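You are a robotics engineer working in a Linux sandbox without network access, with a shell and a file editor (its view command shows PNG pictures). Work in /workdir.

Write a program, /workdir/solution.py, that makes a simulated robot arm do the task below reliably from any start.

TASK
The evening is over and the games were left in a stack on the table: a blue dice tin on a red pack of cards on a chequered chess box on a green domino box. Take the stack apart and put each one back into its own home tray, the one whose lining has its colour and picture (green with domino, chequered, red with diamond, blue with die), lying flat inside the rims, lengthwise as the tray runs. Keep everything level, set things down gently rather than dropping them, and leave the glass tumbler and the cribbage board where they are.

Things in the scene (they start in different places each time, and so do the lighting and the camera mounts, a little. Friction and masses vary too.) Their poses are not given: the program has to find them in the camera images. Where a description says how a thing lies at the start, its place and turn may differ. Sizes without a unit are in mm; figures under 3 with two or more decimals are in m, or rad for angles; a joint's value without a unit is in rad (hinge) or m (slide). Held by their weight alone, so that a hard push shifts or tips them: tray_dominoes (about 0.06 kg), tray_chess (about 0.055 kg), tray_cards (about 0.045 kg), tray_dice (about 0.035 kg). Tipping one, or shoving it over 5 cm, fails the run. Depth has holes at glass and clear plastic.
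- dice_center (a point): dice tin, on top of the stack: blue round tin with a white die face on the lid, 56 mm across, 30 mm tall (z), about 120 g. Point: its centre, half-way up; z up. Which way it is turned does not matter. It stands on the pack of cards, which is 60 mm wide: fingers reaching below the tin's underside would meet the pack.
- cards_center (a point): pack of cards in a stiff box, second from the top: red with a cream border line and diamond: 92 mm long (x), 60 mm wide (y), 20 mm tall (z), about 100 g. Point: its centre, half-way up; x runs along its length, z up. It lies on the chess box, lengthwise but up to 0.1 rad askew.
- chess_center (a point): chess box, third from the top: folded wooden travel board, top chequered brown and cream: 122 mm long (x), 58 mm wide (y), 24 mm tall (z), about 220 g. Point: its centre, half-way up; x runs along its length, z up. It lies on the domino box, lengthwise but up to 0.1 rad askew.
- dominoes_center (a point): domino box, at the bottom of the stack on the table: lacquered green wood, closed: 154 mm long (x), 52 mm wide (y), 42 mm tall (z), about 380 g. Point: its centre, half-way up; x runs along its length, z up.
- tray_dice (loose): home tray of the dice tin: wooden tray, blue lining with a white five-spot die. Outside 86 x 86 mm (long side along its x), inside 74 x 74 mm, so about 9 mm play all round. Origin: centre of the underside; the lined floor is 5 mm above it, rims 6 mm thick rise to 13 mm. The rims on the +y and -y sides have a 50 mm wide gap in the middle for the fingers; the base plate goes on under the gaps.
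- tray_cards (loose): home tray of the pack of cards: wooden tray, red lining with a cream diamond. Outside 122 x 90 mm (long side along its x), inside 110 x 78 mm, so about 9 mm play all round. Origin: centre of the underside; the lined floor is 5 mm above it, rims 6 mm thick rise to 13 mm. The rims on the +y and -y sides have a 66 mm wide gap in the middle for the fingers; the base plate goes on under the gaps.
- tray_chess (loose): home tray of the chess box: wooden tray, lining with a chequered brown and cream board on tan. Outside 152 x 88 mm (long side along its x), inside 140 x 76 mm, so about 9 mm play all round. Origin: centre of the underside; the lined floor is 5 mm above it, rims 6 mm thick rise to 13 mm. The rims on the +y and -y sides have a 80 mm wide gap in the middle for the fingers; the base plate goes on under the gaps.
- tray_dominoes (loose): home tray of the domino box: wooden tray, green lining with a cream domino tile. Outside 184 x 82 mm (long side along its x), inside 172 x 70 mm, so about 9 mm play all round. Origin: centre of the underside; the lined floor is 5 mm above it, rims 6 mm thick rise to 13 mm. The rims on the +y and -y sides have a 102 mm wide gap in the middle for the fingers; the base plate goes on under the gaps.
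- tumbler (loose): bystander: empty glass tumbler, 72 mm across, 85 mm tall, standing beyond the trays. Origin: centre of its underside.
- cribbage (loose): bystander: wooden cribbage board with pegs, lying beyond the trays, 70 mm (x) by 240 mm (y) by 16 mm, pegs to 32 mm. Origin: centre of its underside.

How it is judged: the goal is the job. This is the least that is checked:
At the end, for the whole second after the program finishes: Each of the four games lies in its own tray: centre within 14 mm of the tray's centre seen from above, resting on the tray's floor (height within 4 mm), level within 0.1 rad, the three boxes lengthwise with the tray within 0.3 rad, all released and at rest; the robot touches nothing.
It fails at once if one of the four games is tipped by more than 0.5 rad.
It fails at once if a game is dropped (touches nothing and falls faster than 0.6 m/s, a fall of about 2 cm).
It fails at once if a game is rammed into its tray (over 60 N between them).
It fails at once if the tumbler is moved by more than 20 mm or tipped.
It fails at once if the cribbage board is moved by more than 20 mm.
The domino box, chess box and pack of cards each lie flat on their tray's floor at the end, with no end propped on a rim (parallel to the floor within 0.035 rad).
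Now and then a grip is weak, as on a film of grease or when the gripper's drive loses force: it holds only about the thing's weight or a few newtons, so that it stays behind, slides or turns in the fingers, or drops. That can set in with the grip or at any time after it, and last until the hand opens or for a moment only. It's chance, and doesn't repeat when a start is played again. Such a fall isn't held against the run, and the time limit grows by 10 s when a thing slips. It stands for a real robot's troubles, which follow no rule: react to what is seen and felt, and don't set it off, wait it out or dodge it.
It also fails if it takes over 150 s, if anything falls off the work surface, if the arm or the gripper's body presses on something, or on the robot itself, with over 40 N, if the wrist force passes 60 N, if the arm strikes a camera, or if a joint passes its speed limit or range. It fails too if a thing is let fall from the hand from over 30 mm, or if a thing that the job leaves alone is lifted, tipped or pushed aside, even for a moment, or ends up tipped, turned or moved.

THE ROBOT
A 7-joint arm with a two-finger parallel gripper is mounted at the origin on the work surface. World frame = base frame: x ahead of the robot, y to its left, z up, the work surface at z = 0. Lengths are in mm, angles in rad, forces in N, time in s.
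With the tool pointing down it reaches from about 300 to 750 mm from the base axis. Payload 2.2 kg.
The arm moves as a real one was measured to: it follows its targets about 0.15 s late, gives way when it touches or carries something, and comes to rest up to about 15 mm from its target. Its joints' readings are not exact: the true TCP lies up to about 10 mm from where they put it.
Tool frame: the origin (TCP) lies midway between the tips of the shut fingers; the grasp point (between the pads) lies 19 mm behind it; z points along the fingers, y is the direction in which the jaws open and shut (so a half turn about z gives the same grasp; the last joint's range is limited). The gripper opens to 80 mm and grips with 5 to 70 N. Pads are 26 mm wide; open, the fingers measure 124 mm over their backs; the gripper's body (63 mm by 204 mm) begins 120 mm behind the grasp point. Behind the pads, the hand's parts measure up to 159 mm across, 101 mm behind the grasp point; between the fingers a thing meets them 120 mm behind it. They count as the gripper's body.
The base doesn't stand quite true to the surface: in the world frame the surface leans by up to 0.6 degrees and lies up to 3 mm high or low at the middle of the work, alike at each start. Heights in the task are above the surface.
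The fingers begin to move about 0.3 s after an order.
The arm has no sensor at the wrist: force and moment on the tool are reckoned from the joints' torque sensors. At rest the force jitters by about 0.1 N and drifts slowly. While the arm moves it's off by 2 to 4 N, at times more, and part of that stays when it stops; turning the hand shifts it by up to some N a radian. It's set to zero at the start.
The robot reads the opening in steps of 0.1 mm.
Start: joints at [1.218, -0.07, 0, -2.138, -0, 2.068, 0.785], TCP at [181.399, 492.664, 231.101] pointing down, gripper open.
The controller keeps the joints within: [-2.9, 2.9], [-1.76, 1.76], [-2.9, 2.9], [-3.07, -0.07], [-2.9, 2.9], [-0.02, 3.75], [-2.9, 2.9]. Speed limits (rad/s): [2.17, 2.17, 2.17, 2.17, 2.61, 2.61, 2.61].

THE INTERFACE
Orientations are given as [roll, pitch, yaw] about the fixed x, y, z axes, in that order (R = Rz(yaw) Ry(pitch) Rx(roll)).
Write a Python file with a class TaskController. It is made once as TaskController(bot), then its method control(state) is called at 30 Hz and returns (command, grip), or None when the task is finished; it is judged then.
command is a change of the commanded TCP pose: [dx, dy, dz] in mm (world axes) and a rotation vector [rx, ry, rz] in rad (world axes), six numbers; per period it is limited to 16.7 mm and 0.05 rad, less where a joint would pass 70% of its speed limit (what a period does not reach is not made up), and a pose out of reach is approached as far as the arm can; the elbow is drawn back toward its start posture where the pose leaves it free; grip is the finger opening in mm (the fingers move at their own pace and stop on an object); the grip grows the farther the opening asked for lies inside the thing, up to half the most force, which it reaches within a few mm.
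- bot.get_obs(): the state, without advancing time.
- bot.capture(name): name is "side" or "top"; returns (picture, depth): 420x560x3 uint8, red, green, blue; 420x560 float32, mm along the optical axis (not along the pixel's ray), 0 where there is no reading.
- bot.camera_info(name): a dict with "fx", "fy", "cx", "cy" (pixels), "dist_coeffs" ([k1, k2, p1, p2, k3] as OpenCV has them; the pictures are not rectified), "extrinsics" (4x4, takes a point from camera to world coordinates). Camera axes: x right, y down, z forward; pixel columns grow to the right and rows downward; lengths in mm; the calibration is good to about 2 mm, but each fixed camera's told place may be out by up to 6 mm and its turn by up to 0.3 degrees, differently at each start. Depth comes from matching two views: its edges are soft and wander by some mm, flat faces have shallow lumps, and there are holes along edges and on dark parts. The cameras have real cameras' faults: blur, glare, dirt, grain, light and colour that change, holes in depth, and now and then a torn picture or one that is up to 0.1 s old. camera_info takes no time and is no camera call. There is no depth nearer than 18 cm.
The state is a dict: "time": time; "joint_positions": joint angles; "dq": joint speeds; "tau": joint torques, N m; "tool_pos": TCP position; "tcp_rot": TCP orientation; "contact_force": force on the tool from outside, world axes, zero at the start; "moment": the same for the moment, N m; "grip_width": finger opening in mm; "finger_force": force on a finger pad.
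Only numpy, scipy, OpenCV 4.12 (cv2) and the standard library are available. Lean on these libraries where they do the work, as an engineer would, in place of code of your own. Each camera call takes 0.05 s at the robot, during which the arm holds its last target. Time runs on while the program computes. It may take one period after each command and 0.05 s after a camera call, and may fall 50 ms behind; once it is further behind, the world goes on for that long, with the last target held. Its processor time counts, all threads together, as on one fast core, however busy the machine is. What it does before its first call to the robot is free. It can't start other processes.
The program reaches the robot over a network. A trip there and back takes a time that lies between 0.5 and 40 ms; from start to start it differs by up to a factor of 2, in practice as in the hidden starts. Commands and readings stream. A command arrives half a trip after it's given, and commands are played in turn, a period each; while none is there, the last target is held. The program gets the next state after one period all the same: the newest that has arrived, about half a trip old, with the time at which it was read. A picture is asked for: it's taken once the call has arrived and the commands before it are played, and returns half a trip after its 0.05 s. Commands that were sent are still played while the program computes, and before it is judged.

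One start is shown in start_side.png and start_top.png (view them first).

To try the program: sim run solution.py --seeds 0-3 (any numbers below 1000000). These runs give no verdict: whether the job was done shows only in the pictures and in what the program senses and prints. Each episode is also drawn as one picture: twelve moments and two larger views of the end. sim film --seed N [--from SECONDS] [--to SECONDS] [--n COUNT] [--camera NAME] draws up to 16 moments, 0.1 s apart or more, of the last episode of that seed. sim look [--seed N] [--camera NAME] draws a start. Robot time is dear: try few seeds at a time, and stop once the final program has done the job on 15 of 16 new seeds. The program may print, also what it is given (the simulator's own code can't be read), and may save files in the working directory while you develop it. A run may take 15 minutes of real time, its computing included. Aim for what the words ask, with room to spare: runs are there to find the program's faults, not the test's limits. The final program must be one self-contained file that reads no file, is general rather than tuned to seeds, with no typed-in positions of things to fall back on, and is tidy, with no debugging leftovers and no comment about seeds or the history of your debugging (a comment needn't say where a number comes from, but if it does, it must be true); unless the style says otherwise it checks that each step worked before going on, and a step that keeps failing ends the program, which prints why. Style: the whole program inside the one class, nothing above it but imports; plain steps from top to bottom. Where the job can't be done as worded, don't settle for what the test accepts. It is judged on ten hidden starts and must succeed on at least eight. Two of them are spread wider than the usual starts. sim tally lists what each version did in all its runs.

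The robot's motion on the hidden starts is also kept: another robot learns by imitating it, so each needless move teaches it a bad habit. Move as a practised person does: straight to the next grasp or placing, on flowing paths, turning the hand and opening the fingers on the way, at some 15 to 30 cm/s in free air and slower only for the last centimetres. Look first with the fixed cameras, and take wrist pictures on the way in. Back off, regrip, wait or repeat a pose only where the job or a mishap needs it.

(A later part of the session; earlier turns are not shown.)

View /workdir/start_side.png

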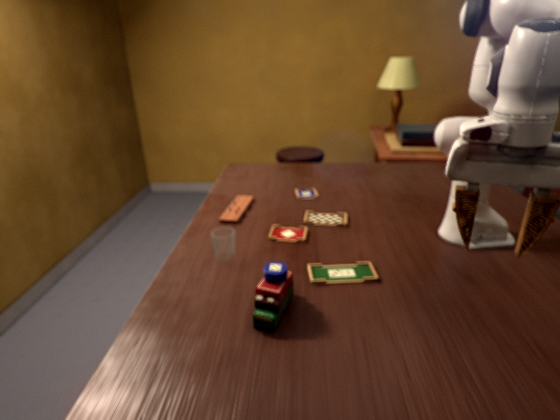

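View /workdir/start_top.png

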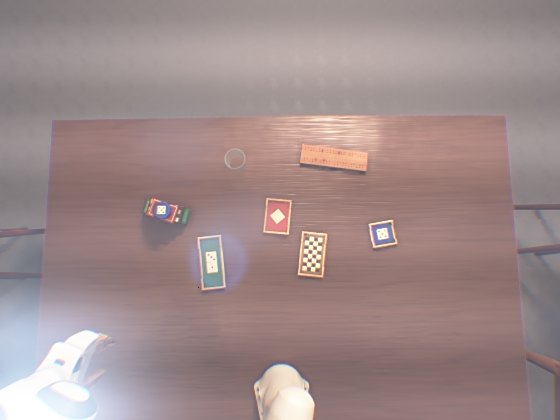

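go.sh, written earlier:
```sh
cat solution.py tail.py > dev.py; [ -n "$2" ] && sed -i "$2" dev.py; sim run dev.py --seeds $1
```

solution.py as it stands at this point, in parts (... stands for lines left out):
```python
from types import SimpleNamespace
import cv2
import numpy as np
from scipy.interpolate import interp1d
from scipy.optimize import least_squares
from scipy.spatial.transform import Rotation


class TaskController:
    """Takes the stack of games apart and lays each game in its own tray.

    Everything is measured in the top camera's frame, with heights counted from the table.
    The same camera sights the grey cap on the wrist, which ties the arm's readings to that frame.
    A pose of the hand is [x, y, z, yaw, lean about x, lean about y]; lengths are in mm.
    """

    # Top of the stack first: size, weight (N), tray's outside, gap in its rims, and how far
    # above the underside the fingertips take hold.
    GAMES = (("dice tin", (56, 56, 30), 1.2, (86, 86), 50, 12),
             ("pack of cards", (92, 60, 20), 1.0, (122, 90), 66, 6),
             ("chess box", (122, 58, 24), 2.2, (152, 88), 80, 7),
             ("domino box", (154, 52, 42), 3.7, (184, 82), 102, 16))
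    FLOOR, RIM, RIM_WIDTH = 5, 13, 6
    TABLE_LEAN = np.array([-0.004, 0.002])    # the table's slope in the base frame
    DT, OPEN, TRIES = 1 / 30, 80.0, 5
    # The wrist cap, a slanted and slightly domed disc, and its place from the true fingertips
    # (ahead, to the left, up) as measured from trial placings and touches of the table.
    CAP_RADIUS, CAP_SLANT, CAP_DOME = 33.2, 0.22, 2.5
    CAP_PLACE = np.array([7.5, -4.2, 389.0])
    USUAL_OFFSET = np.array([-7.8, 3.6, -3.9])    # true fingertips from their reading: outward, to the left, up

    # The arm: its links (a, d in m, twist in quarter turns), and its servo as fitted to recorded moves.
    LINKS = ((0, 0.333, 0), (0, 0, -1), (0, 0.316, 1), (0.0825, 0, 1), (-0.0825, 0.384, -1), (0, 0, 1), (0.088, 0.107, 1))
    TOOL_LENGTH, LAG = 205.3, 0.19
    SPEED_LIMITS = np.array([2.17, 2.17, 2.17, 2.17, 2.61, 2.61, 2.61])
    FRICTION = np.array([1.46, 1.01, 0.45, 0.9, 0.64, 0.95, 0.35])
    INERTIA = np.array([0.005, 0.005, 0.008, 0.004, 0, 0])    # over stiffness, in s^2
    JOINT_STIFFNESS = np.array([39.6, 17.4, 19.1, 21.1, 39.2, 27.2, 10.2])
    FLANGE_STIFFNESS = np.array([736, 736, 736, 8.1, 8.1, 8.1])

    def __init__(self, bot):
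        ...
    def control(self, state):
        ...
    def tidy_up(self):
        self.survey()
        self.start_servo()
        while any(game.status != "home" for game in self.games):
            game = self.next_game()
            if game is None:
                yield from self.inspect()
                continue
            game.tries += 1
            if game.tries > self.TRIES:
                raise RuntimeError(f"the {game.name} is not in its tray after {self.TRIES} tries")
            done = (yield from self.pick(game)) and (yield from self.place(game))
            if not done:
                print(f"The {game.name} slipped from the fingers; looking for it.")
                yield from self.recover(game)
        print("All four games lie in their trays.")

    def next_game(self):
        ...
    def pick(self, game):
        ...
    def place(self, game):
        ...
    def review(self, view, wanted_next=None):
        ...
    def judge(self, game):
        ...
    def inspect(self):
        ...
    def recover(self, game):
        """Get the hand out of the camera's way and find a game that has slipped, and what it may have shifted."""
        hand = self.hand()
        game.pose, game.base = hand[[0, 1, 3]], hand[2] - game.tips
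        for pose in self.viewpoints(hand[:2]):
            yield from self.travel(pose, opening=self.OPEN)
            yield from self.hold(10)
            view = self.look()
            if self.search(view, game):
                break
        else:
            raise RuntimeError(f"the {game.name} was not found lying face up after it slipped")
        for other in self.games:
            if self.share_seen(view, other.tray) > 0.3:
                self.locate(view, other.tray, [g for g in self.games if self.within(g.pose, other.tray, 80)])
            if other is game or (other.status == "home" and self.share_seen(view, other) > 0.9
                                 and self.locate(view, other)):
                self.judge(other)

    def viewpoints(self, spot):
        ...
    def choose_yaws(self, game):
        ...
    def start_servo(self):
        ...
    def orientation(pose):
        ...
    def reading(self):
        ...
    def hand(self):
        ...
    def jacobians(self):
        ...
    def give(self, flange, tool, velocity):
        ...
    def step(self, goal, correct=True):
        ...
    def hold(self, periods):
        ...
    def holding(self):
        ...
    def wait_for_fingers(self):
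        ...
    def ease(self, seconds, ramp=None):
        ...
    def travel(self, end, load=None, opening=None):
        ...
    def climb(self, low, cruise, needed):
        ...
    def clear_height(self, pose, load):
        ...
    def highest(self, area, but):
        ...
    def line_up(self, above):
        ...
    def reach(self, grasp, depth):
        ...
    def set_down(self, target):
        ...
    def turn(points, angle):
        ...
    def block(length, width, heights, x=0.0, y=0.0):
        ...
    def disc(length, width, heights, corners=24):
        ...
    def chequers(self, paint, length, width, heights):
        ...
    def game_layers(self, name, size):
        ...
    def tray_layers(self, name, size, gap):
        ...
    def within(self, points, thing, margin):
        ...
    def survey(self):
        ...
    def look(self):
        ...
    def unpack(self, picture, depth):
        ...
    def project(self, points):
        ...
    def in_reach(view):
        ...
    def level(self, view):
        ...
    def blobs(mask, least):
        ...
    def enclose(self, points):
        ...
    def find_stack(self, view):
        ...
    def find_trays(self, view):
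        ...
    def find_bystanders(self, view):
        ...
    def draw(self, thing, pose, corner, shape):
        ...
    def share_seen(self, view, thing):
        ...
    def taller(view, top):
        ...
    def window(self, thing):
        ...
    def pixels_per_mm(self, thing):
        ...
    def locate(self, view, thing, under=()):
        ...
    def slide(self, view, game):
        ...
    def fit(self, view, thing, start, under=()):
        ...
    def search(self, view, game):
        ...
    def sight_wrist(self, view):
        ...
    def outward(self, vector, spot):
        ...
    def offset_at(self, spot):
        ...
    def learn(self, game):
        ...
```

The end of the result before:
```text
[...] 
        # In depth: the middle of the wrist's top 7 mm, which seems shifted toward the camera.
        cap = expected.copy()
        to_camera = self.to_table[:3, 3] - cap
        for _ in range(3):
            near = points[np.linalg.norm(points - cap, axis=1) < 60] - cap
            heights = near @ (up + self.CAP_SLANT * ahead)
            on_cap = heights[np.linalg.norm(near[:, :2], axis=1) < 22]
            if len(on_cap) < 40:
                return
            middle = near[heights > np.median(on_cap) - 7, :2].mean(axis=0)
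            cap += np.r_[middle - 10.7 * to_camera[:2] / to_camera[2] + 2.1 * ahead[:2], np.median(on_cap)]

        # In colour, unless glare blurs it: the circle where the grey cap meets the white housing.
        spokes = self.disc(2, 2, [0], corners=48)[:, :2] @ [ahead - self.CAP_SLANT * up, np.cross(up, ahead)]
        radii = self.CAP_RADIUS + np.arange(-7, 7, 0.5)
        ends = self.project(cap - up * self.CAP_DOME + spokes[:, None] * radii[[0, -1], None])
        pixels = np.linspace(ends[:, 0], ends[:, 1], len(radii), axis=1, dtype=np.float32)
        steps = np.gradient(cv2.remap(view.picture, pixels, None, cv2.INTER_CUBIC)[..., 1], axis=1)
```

```bash
cd /workdir && sed -n 800,840p solution.py; cat go.sh; cat tail.py; sim tally
```

```text
        steps = np.gradient(cv2.remap(view.picture, pixels, None, cv2.INTER_CUBIC)[..., 1], axis=1)
        clear = steps.max(axis=1) >= 0.5 * np.percentile(steps.max(axis=1), 75)
        edge, terms = radii[steps.argmax(axis=1)][clear], np.c_[spokes[clear, :2], np.ones(clear.sum())]
        circle = least_squares(lambda p: terms @ p - edge, [0, 0, self.CAP_RADIUS], lambda p: terms.copy(),
                               loss="soft_l1", f_scale=0.7, ftol=1e-3)
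        if np.sum(np.abs(circle.fun) < 1.5) >= 30 and abs(circle.x[2] - self.CAP_RADIUS) < 1.7:
            cap[:2] += circle.x[:2]

        # The picture's moment is uncertain, so along an axis on which the hand moves it counts for little.
        if np.linalg.norm(cap - expected) < 30:
            self.sightings.append((spot, cap - expected, 1 / (1 + view.moved ** 2)))

    def outward(self, vector, spot):
        """A vector given as outward, to the left and up at a spot, in the table's axes."""
        return np.r_[self.turn(vector[:2], np.arctan2(spot[1], spot[0])), vector[2]]

    def offset_at(self, spot):
        """The hand's offset from its readings at a spot; the nearest sightings count most."""
        offset = self.outward(self.USUAL_OFFSET + np.r_[self.bias, 0], spot)
        if self.sightings:
            spots, extras, trust = map(np.array, zip(*self.sightings))
            nearness = 1 / (np.array([60, 60, 300]) ** 2 + np.sum((spots - spot) ** 2, axis=1)[:, None]) ** 2
            offset += np.average(extras, axis=0, weights=trust * nearness)
        return offset

    def learn(self, game):
        """From where a game came to lie, estimate how far the fingertips still are from where they are thought."""
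        effect, at_pick = (self.turn(np.eye(2), np.arctan2(hand[1], hand[0]) - hand[3]).T
                           for hand in (game.placed_at, game.picked_at))
        effect[0] -= at_pick[0]
        miss = self.turn(game.pose[:2] - game.placed_at[:2], -game.placed_at[3]) - game.in_hand[:2]
        self.lessons.append((effect, np.clip(miss, -6, 6) + effect @ game.bias))
        effects, misses = map(np.concatenate, zip(*self.lessons))
        self.bias = np.linalg.solve(effects.T @ effects + 1.5 * np.eye(2), effects.T @ misses)
cat solution.py tail.py > dev.py; [ -n "$2" ] && sed -i "$2" dev.py; sim run dev.py --seeds $1

import pickle, os, time
Base = TaskController
class TaskController(Base):
    TOUCH = False
    def __init__(s, bot):
        s.log=[]; s.pics=[]; s.fits=[]; s.phase=''
        class B:
            def camera_info(_, n): return bot.camera_info(n)
            def get_obs(_): return bot.get_obs()
            def capture(_, n):
                r=bot.capture(n); s.pics.append((r[0],r[1].astype(np.float32),bot.get_obs(),s.phase)); return r
        np.set_printoptions(precision=1,suppress=True,linewidth=200)
        super().__init__(B()); s.rec={}
    def tidy_up(s):
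        yield from super().tidy_up()
        if s.TOUCH:
            s.phase='touch'; s.grip=0; s.held_width=0
            p=s.goal.copy(); r=np.hypot(*p[:2]); p[:2]=[300,0]; p[2]=25; p[3]=0
            yield from s.travel(p); yield from s.line_up(p); yield from s.hold(10); s.sight_wrist(s.look())
            p[2]=0; yield from s.set_down(p); print('TOUCH',s.hand(),s.state['contact_force']); p[2]=40; yield from s.travel(p)
    def control(s, st):
        try: c=super().control(st)
        except Exception:
            import traceback; print(traceback.format_exc()); c=None
        if c is None:
            k=os.getpid(); print('log',k)
            pickle.dump(dict(log=s.log,pics=s.pics,fits=s.fits,cam=s.camera,T=s.to_table,rec=s.rec,sight=s.sightings),open('d/r%d.pkl'%k,'wb'))
        else: s.log.append((s.state,s.phase,s.goal.copy(),s.hand(),s.trim.copy(),s.grip))
        return c
    def nm(s,t): return [g.name[:5] for g in s.games if g is t]+['T'+g.name[:5] for g in s.games if g.tray is t]
    def locate(s,v,t,under=()):
        p=t.pose.copy(); r=super().locate(v,t,under); s.fits.append((s.nm(t)[0],len(s.pics)-1,p,t.base,t.pose.copy() if r else None,s.score))
        if not r: print('  locate failed',s.nm(t),s.score)
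        return r
    def fit(s,*a,**k):
        r=super().fit(*a,**k); s.score=round(float(r[0]),2); return r
    def sight_wrist(s,v):
        n=len(s.sightings); super().sight_wrist(v)
        if n==len(s.sightings): print('  sight failed')
    def judge(s,g):
        super().judge(g)
        e=np.r_[s.turn(g.pose[:2]-g.tray.pose[:2],-g.tray.pose[2]),((g.pose[2]-g.tray.pose[2]+1.57)%np.pi-1.57)*100*(not g.round)]
        print('      CHECK',g.name,g.status,e,s.score,'bias',s.bias); s.rec[g.name].setdefault('seen',g.pose.copy())
    def pick(s,g):
        r=yield from super().pick(g); h=s.hand()
        s.rec[g.name]=dict(bias=s.bias,pick=h,pose=g.pose.copy(),tray=g.tray.pose.copy(),q=s.state['joint_positions'])
        print('%.1f pick %s err'%(s.state['time'],g.name),(h-s.goal)*[1,1,1,100,100,100],'w %.1f F %.1f'%(s.state['grip_width'],s.state['finger_force']),'off',s.offset); return r
    def place(s,g):
        r=yield from super().place(g)
        if r:
            h=g.placed_at; s.rec[g.name]['place']=h; s.rec[g.name]['q2']=s.state['joint_positions']
            print('%.1f   place err'%s.state['time'],(h-np.r_[g.tray.pose[:2]-s.turn(g.in_hand[:2],g.place_yaw),5+g.tips-g.in_hand[2],g.place_yaw,0,0])*[1,1,1,100,100,100],'off',s.offset)
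        return r
def _wrap(n):
    f=getattr(Base,n)
    def w(s,*a,**k):
        s.phase=n
        return (yield from f(s,*a,**k))
    setattr(TaskController,n,w)
for _n in ('travel','line_up','reach','set_down','wait_for_fingers'): _wrap(_n)
INJECT = False
if INJECT:
    _t=TaskController.travel
    def travel(s,end,load=None,opening=None):
        rng=s.__dict__.setdefault('rng',np.random.default_rng(int(abs(s.games[0].tray.pose[0])*100)))
        drop=load is not None and load.tries==1 and rng.random()<.6; d0=np.linalg.norm(end[:2]-s.goal[:2]); f=rng.uniform(.03,.9); n=0
        g=_t(s,end,load,opening)
        for c in g:
            if drop and np.linalg.norm(end[:2]-s.goal[:2])<f*d0+80:
                for i in range(14):
                    yield c[0],load.size[1]+4
                    c=next(g,None) or s.step(s.goal)
                print('  INJECTED DROP',load.name,s.hand()[:3]); s.held_width=90
                return
            yield c
    TaskController.travel=travel
    _h=TaskController.holding
    TaskController.holding=lambda s: s.held_width<85 and _h(s)
version 1, probe.py: 6 runs, on seeds 0-5; peak wrist force 0 N, highest fall 0 mm, largest shift of a thing to be left alone 0 mm
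version 2, probe2.py: 3 runs, on seeds 0-2; peak wrist force 2 N, highest fall 0 mm, largest shift of a thing to be left alone 0 mm
version 3, probe.py: 12 runs, on seeds 6-17; peak wrist force 0 N, highest fall 0 mm, largest shift of a thing to be left alone 0 mm
version 4, dev.py: 2 runs, on seeds 0-1; peak wrist force 0 N, highest fall 0 mm, largest shift of a thing to be left alone 0 mm
version 5, dev.py: 2 runs, on seeds 0-1; peak wrist force 28 N, highest fall 2 mm, largest shift of a thing to be left alone 0 mm
version 6, dev.py: 4 runs, on seeds 0-3; peak wrist force 11 N, highest fall 0 mm, largest shift of a thing to be left alone 0 mm
version 7, dev.py: 8 runs, on seeds 4-11; peak wrist force 13 N, highest fall 0 mm, largest shift of a thing to be left alone 0 mm
version 8, dev.py: 4 runs, on seeds 12-15; peak wrist force 12 N, highest fall 0 mm, largest shift of a thing to be left alone 0 mm
version 9, dev.py: 4 runs, on seeds 16-19; peak wrist force 11 N, highest fall 54 mm, largest shift of a thing to be left alone 0 mm
The program as it stands hasn't run.
```

```bash
cd /workdir && python3 - <<'E'
s=open('solution.py').read()
def r(a,b):
    global s
    assert s.count(a)==1,a
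    s=s.replace(a,b)
r('slipped from the fingers; looking for it.','is not in the fingers; looking for it.')
r('was not found lying face up after it slipped','was not found lying face up')
r("""    LINKS = ((0, 0.333, 0), (0, 0, -1), (0, 0.316, 1), (0.0825, 0, 1), (-0.0825, 0.384, -1), (0, 0, 1), (0.088, 0.107, 1))
""","""    LINKS = ((0, 0.333, 0), (0, 0, -1), (0, 0.316, 1), (0.0825, 0, 1),
             (-0.0825, 0.384, -1), (0, 0, 1), (0.088, 0.107, 1))
""")
r("""lengths are in mm.
    \"\"\"
""","""lengths are in mm.
    A game or tray has a pose [x, y, yaw] and a base, the height of its underside.
    A game is "away" until it is put down, then "placed", and "home" once it is seen to lie well.
    \"\"\"
""")
open('solution.py','w').write(s)
E
awk 'length>120' solution.py; export OMP_NUM_THREADS=1; sh go.sh 20-23
```

```text
seed 20: ran (35.07 s, 0.62 s of it while the program computed)
  peaks (forces smoothed over 0.04 s; joint_speed as a share of its limit): {'wrist_N': 6.87, 'joint_speed': 0.52}
  printed:
    5.5 pick dice tin err [ 1.6 -0.6 -0.1 -0.1 -0.7 -0.1] w 52.9 F 35.0 off [-6.2  1.6 -6.3]
    8.8   place err [ 1.5 -0.3  0.7  0.   0.2 -0.8] off [-0.6  4.7 -6. ]
          CHECK dice tin home [0.7 1.8 0. ] 0.91 bias [-0.3  0.3]
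    12.2 pick pack of cards err [ 0.3  0.9 -0.8  0.3  0.6 -0.2] w 57.7 F 34.9 off [-5.2  1.8 -6. ]
    16.5   place err [ 1.6 -0.1  2.5 -0.1 -0.8 -1.3] off [-9.6 -8.4 -6.3]
          CHECK pack of cards home [ 2.1  0.7 -0.2] 0.92 bias [0.1 0.5]
    20.5 pick chess box err [ 0.6  0.  -0.5  0.4  0.  -0.1] w 55.8 F 35.0 off [-5.4  2.1 -6.2]
    24.4   place err [ 1.4  0.7  0.6  0.   0.  -0.6] off [-8.1 -4.9 -6.6]
          CHECK chess box home [ 2.5 -0.5  0.1] 0.88 bias [-0.   0.1]
    28.3 pick domino box err [ 0.4 -0.3 -0.1  0.4  0.2 -0.4] w 50.0 F 35.0 off [-5.   2.2 -6.1]
    31.4   place err [ 1.5 -0.5  0.5  0.   0.2 -0.7] off [-4.   3.7 -6.1]
          CHECK domino box home [ 1.9 -0.1  0. ] 0.89 bias [-0.   0.1]
    All four games lie in their trays.
    log 21584
seed 21: ran (35.13 s, 0.44 s of it while the program computed)
  peaks (forces smoothed over 0.04 s; joint_speed as a share of its limit): {'wrist_N': 10.47, 'joint_speed': 0.52}
  printed:
    4.8 pick dice tin err [ 1.1  0.4 -0.8  0.7  0.3 -0.2] w 53.2 F 35.0 off [-2.8  9.1 -4. ]
    9.5   place err [ 2.2 -0.1 -3.6  0.4  0.3 -1.1] off [ 2.4 14.8 -3.6]
          CHECK dice tin home [0.8 0.  0. ] 0.91 bias [-0.  -0.5]
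    13.8 pick pack of cards err [ 1.  -1.8 -0.2  0.6 -1.1 -0.4] w 56.8 F 35.0 off [-2.6  9.2 -4.2]
    17.3   place err [ 2.  -0.3  3.5  0.2 -0.6 -1.3] off [-1.1  2.2 -4. ]
          CHECK pack of cards home [1.6 2.5 1.2] 0.91 bias [0.7 0.1]
    20.6 pick chess box err [ 0.9  1.3 -0.7  0.5  0.1 -0.1] w 55.3 F 35.0 off [-2.5  8.3 -4.1]
    23.9   place err [ 0.3 -0.1 -0.1  0.2 -0.3 -0.6] off [-0.2 11.7 -3.9]
          CHECK chess box home [-0.6 -0.6 -0.5] 0.9 bias [ 0.6 -0.1]
    27.5 pick domino box err [ 0.3 -0.   0.1  0.2 -0.1 -0.3] w 49.8 F 35.0 off [-1.9  9.2 -4.2]
    31.4   place err [ 0.7 -0.2  0.8  0.2 -0.3 -0.4] off [ 0.6 12.7 -3.6]
          CHECK domino box home [-0.3  0.4 -0.6] 0.87 bias [ 0.4 -0.2]
    All four games lie in their trays.
    log 21587
seed 22: ran (40.5 s, 1.02 s of it while the program computed)
  peaks (forces smoothed over 0.04 s; joint_speed as a share of its limit): {'wrist_N': 5.87, 'joint_speed': 0.34}
  printed:
    5.5 pick dice tin err [ 1.4  0.  -0.8  0.3  0.3 -0.3] w 52.9 F 35.0 off [-9.9  0.6 -8.5]
    8.9   place err [ 0.4  0.7  1.8  0.1 -0.1 -0.7] off [-8.3 -8.2 -8.2]
          CHECK dice tin home [-0.6  2.5  0. ] 0.92 bias [0.3 0.9]
    12.2 pick pack of cards err [ 1.5  0.4 -0.3  0.4 -0.4 -0.5] w 57.6 F 35.0 off [-10.1   0.6  -8.3]
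    15.1   place err [ 0.3  0.9  0.6  0.3 -0.1 -0.6] off [-9.5 -4.1 -8.3]
    18.0 pick chess box err [ 1.2 -0.8 -0.   0.4 -0.6 -0.6] w 55.7 F 35.0 off [-9.8  1.3 -8.3]
          CHECK pack of cards home [1.2 0.6 0.4] 0.93 bias [0.3 0.8]
    22.4   place err [ 1.5 -0.1  0.7  0.2  0.2 -1.1] off [-3.  11.2 -8.1]
          CHECK chess box home [ 1.4 -0.2 -0. ] 0.85 bias [0.4 0.7]
    26.9 pick domino box err [ 1.3 -1.2 -0.4  0.3 -0.8 -0.7] w 49.9 F 35.0 off [-9.7  1.  -8.3]
    The domino box is not in the fingers; looking for it.
          CHECK dice tin home [-0.6  2.5 -0. ] 0.92 bias [0.4 0.7]
          CHECK pack of cards home [1.3 0.1 0.2] 0.93 bias [0.4 0.7]
          CHECK chess box home [ 1.6 -0.1 -0.2] 0.85 bias [0.4 0.7]
          CHECK domino box away [202.8 324.8  -1.5] 0.9 bias [0.4 0.7]
    33.3 pick domino box err [ 0.7 -0.3  0.1  0.3 -0.4 -0.7] w 49.6 F 35.0 off [-9.5  0.8 -8.3]
    37.0   place err [ 1.2 -0.8 -0.1  0.1 -0.2 -0.4] off [-5.8  7.8 -8. ]
          CHECK domino box home [ 0.2 -1.2 -0.1] 0.86 bias [0.5 0.6]
    All four games lie in their trays.
    log 21590
seed 23: ran (31.89 s, 0.62 s of it while the program computed)
  peaks (forces smoothed over 0.04 s; joint_speed as a share of its limit): {'wrist_N': 5.82, 'joint_speed': 0.44}
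  printed:
    4.6 pick dice tin err [ 0.8  0.4 -0.6 -0.2 -0.2 -0.4] w 53.0 F 35.0 off [-6.5 -2.4 -4.7]
    7.7   place err [ 0.8  0.7  0.1 -0.1  0.6 -0.6] off [-6.5 -0.  -4.6]
          CHECK dice tin home [0.3 0.9 0. ] 0.91 bias [-0.  0.]
    10.5 pick pack of cards err [ 0.7 -1.  -0.7  0.4 -0.4 -0.4] w 57.7 F 34.9 off [-6.5 -2.2 -4.6]
    13.8   place err [ 0.6 -0.1 -0.3 -0.  -0.3 -0.5] off [-5.8  2.5 -4.6]
          CHECK pack of cards home [ 1.1 -0.7 -1.7] 0.93 bias [ 0.1 -0. ]
    17.1 pick chess box err [ 0.8 -0.5 -0.3  0.3 -0.4 -0.5] w 55.8 F 35.0 off [-6.6 -2.1 -4.8]
    21.0   place err [ 0.6 -0.3  0.6 -0.2 -0.3 -0.5] off [-4.4  4.6 -4.3]
          CHECK chess box home [ 0.4 -1.  -0.3] 0.88 bias [ 0.2 -0.2]
    25.0 pick domino box err [ 0.8 -0.7  0.   0.4 -0.6 -0.7] w 50.0 F 35.0 off [-6.4 -2.3 -4.8]
    28.1   place err [ 1.2 -0.1  1.1  0.5 -0.6 -0.7] off [-5.4 -6.  -4.6]
          CHECK domino box home [0.  2.6 1.1] 0.89 bias [1.  0.1]
    All four games lie in their trays.
    log 21588
seed 20 drawn, picture: /workdir/pics/film_49_20.png
seed 21 drawn, picture: /workdir/pics/film_49_21.png
seed 22 drawn, picture: /workdir/pics/film_49_22.png
seed 23 drawn, picture: /workdir/pics/film_49_23.png
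4 run
```

View /workdir/pics/film_49_22.png

```bash
cd /workdir && sim run solution.py --seeds 100-107
```

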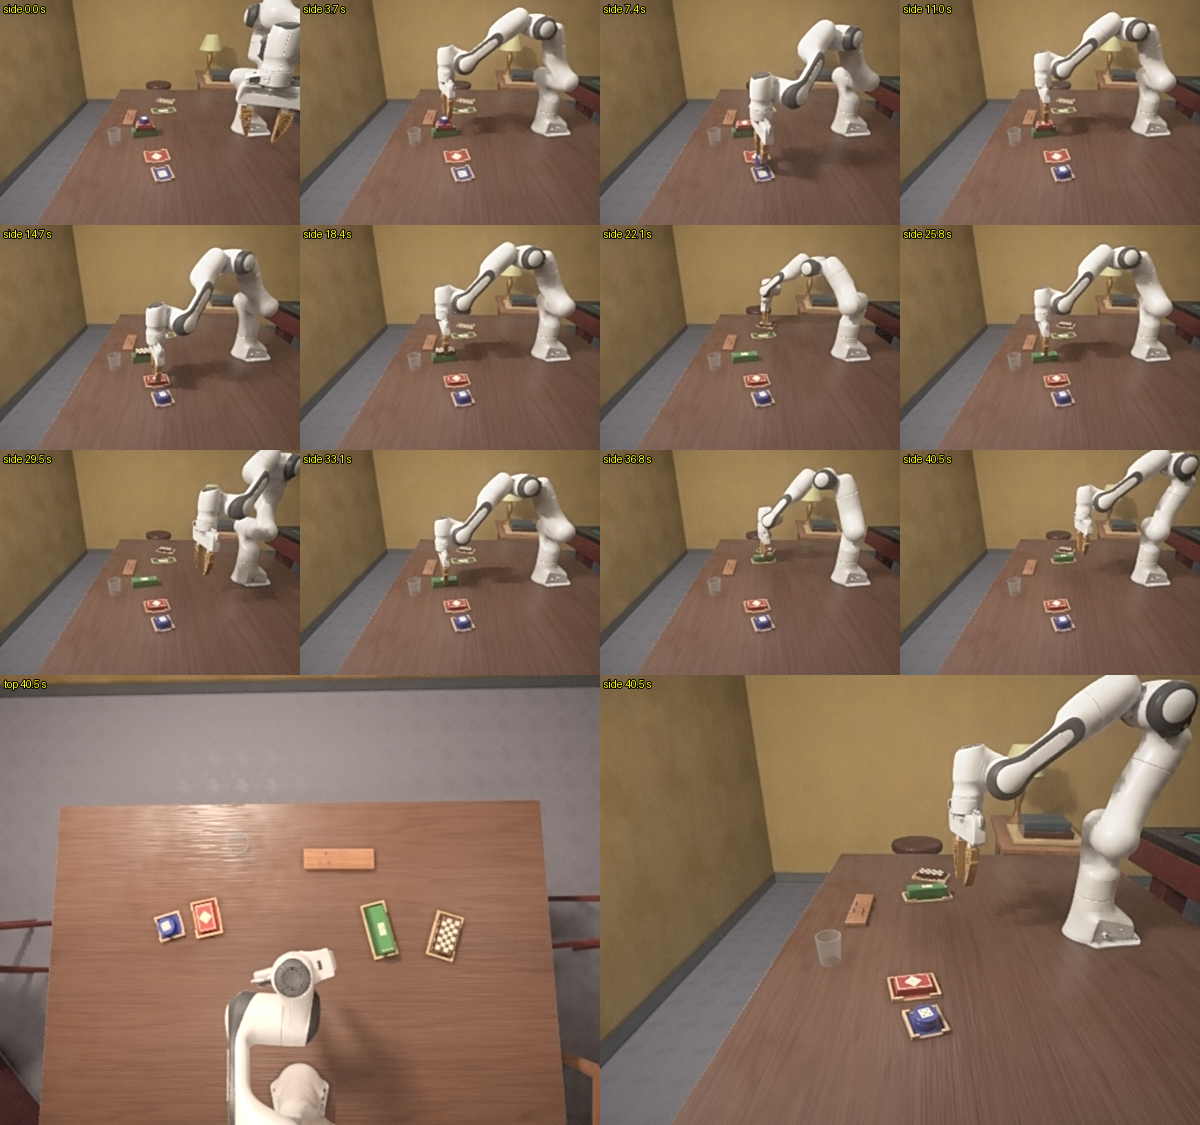

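```text
seed 100: ran (32.17 s, 0.53 s of it while the program computed)
  peaks (forces smoothed over 0.04 s; joint_speed as a share of its limit): {'wrist_N': 6.26, 'joint_speed': 0.33}
  printed:
    All four games lie in their trays.
seed 101: ran (36.11 s, 0.56 s of it while the program computed)
  peaks (forces smoothed over 0.04 s; joint_speed as a share of its limit): {'wrist_N': 5.52, 'joint_speed': 0.37}
  printed:
    All four games lie in their trays.
seed 102: ran (39.02 s, 0.51 s of it while the program computed)
  peaks (forces smoothed over 0.04 s; joint_speed as a share of its limit): {'wrist_N': 5.07, 'joint_speed': 0.44}
  printed:
    All four games lie in their trays.
seed 103: ran (38.99 s, 0.6 s of it while the program computed)
  peaks (forces smoothed over 0.04 s; joint_speed as a share of its limit): {'wrist_N': 8.12, 'joint_speed': 0.51}
  printed:
    The pack of cards is not in the fingers; looking for it.
    All four games lie in their trays.
seed 104: ran (33.56 s, 0.45 s of it while the program computed)
  peaks (forces smoothed over 0.04 s; joint_speed as a share of its limit): {'wrist_N': 6.08, 'joint_speed': 0.37}
  printed:
    All four games lie in their trays.
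seed 105: ran (33.08 s, 0.55 s of it while the program computed)
  peaks (forces smoothed over 0.04 s; joint_speed as a share of its limit): {'wrist_N': 5.42, 'joint_speed': 0.39}
  printed:
    All four games lie in their trays.
seed 106: ran (44.51 s, 0.55 s of it while the program computed)
  peaks (forces smoothed over 0.04 s; joint_speed as a share of its limit): {'wrist_N': 6.72, 'joint_speed': 0.39}
  printed:
    The chess box is not in the fingers; looking for it.
    All four games lie in their trays.
seed 107: ran (37.94 s, 0.53 s of it while the program computed)
  peaks (forces smoothed over 0.04 s; joint_speed as a share of its limit): {'wrist_N': 9.36, 'joint_speed': 0.52}
  printed:
    All four games lie in their trays.
seed 100 drawn, picture: /workdir/pics/film_57_100.png
seed 101 drawn, picture: /workdir/pics/film_57_101.png
seed 102 drawn, picture: /workdir/pics/film_57_102.png
seed 103 drawn, picture: /workdir/pics/film_57_103.png
seed 104 drawn, picture: /workdir/pics/film_57_104.png
seed 105 drawn, picture: /workdir/pics/film_57_105.png
seed 106 drawn, picture: /workdir/pics/film_57_106.png
seed 107 drawn, picture: /workdir/pics/film_57_107.png
8 run
```

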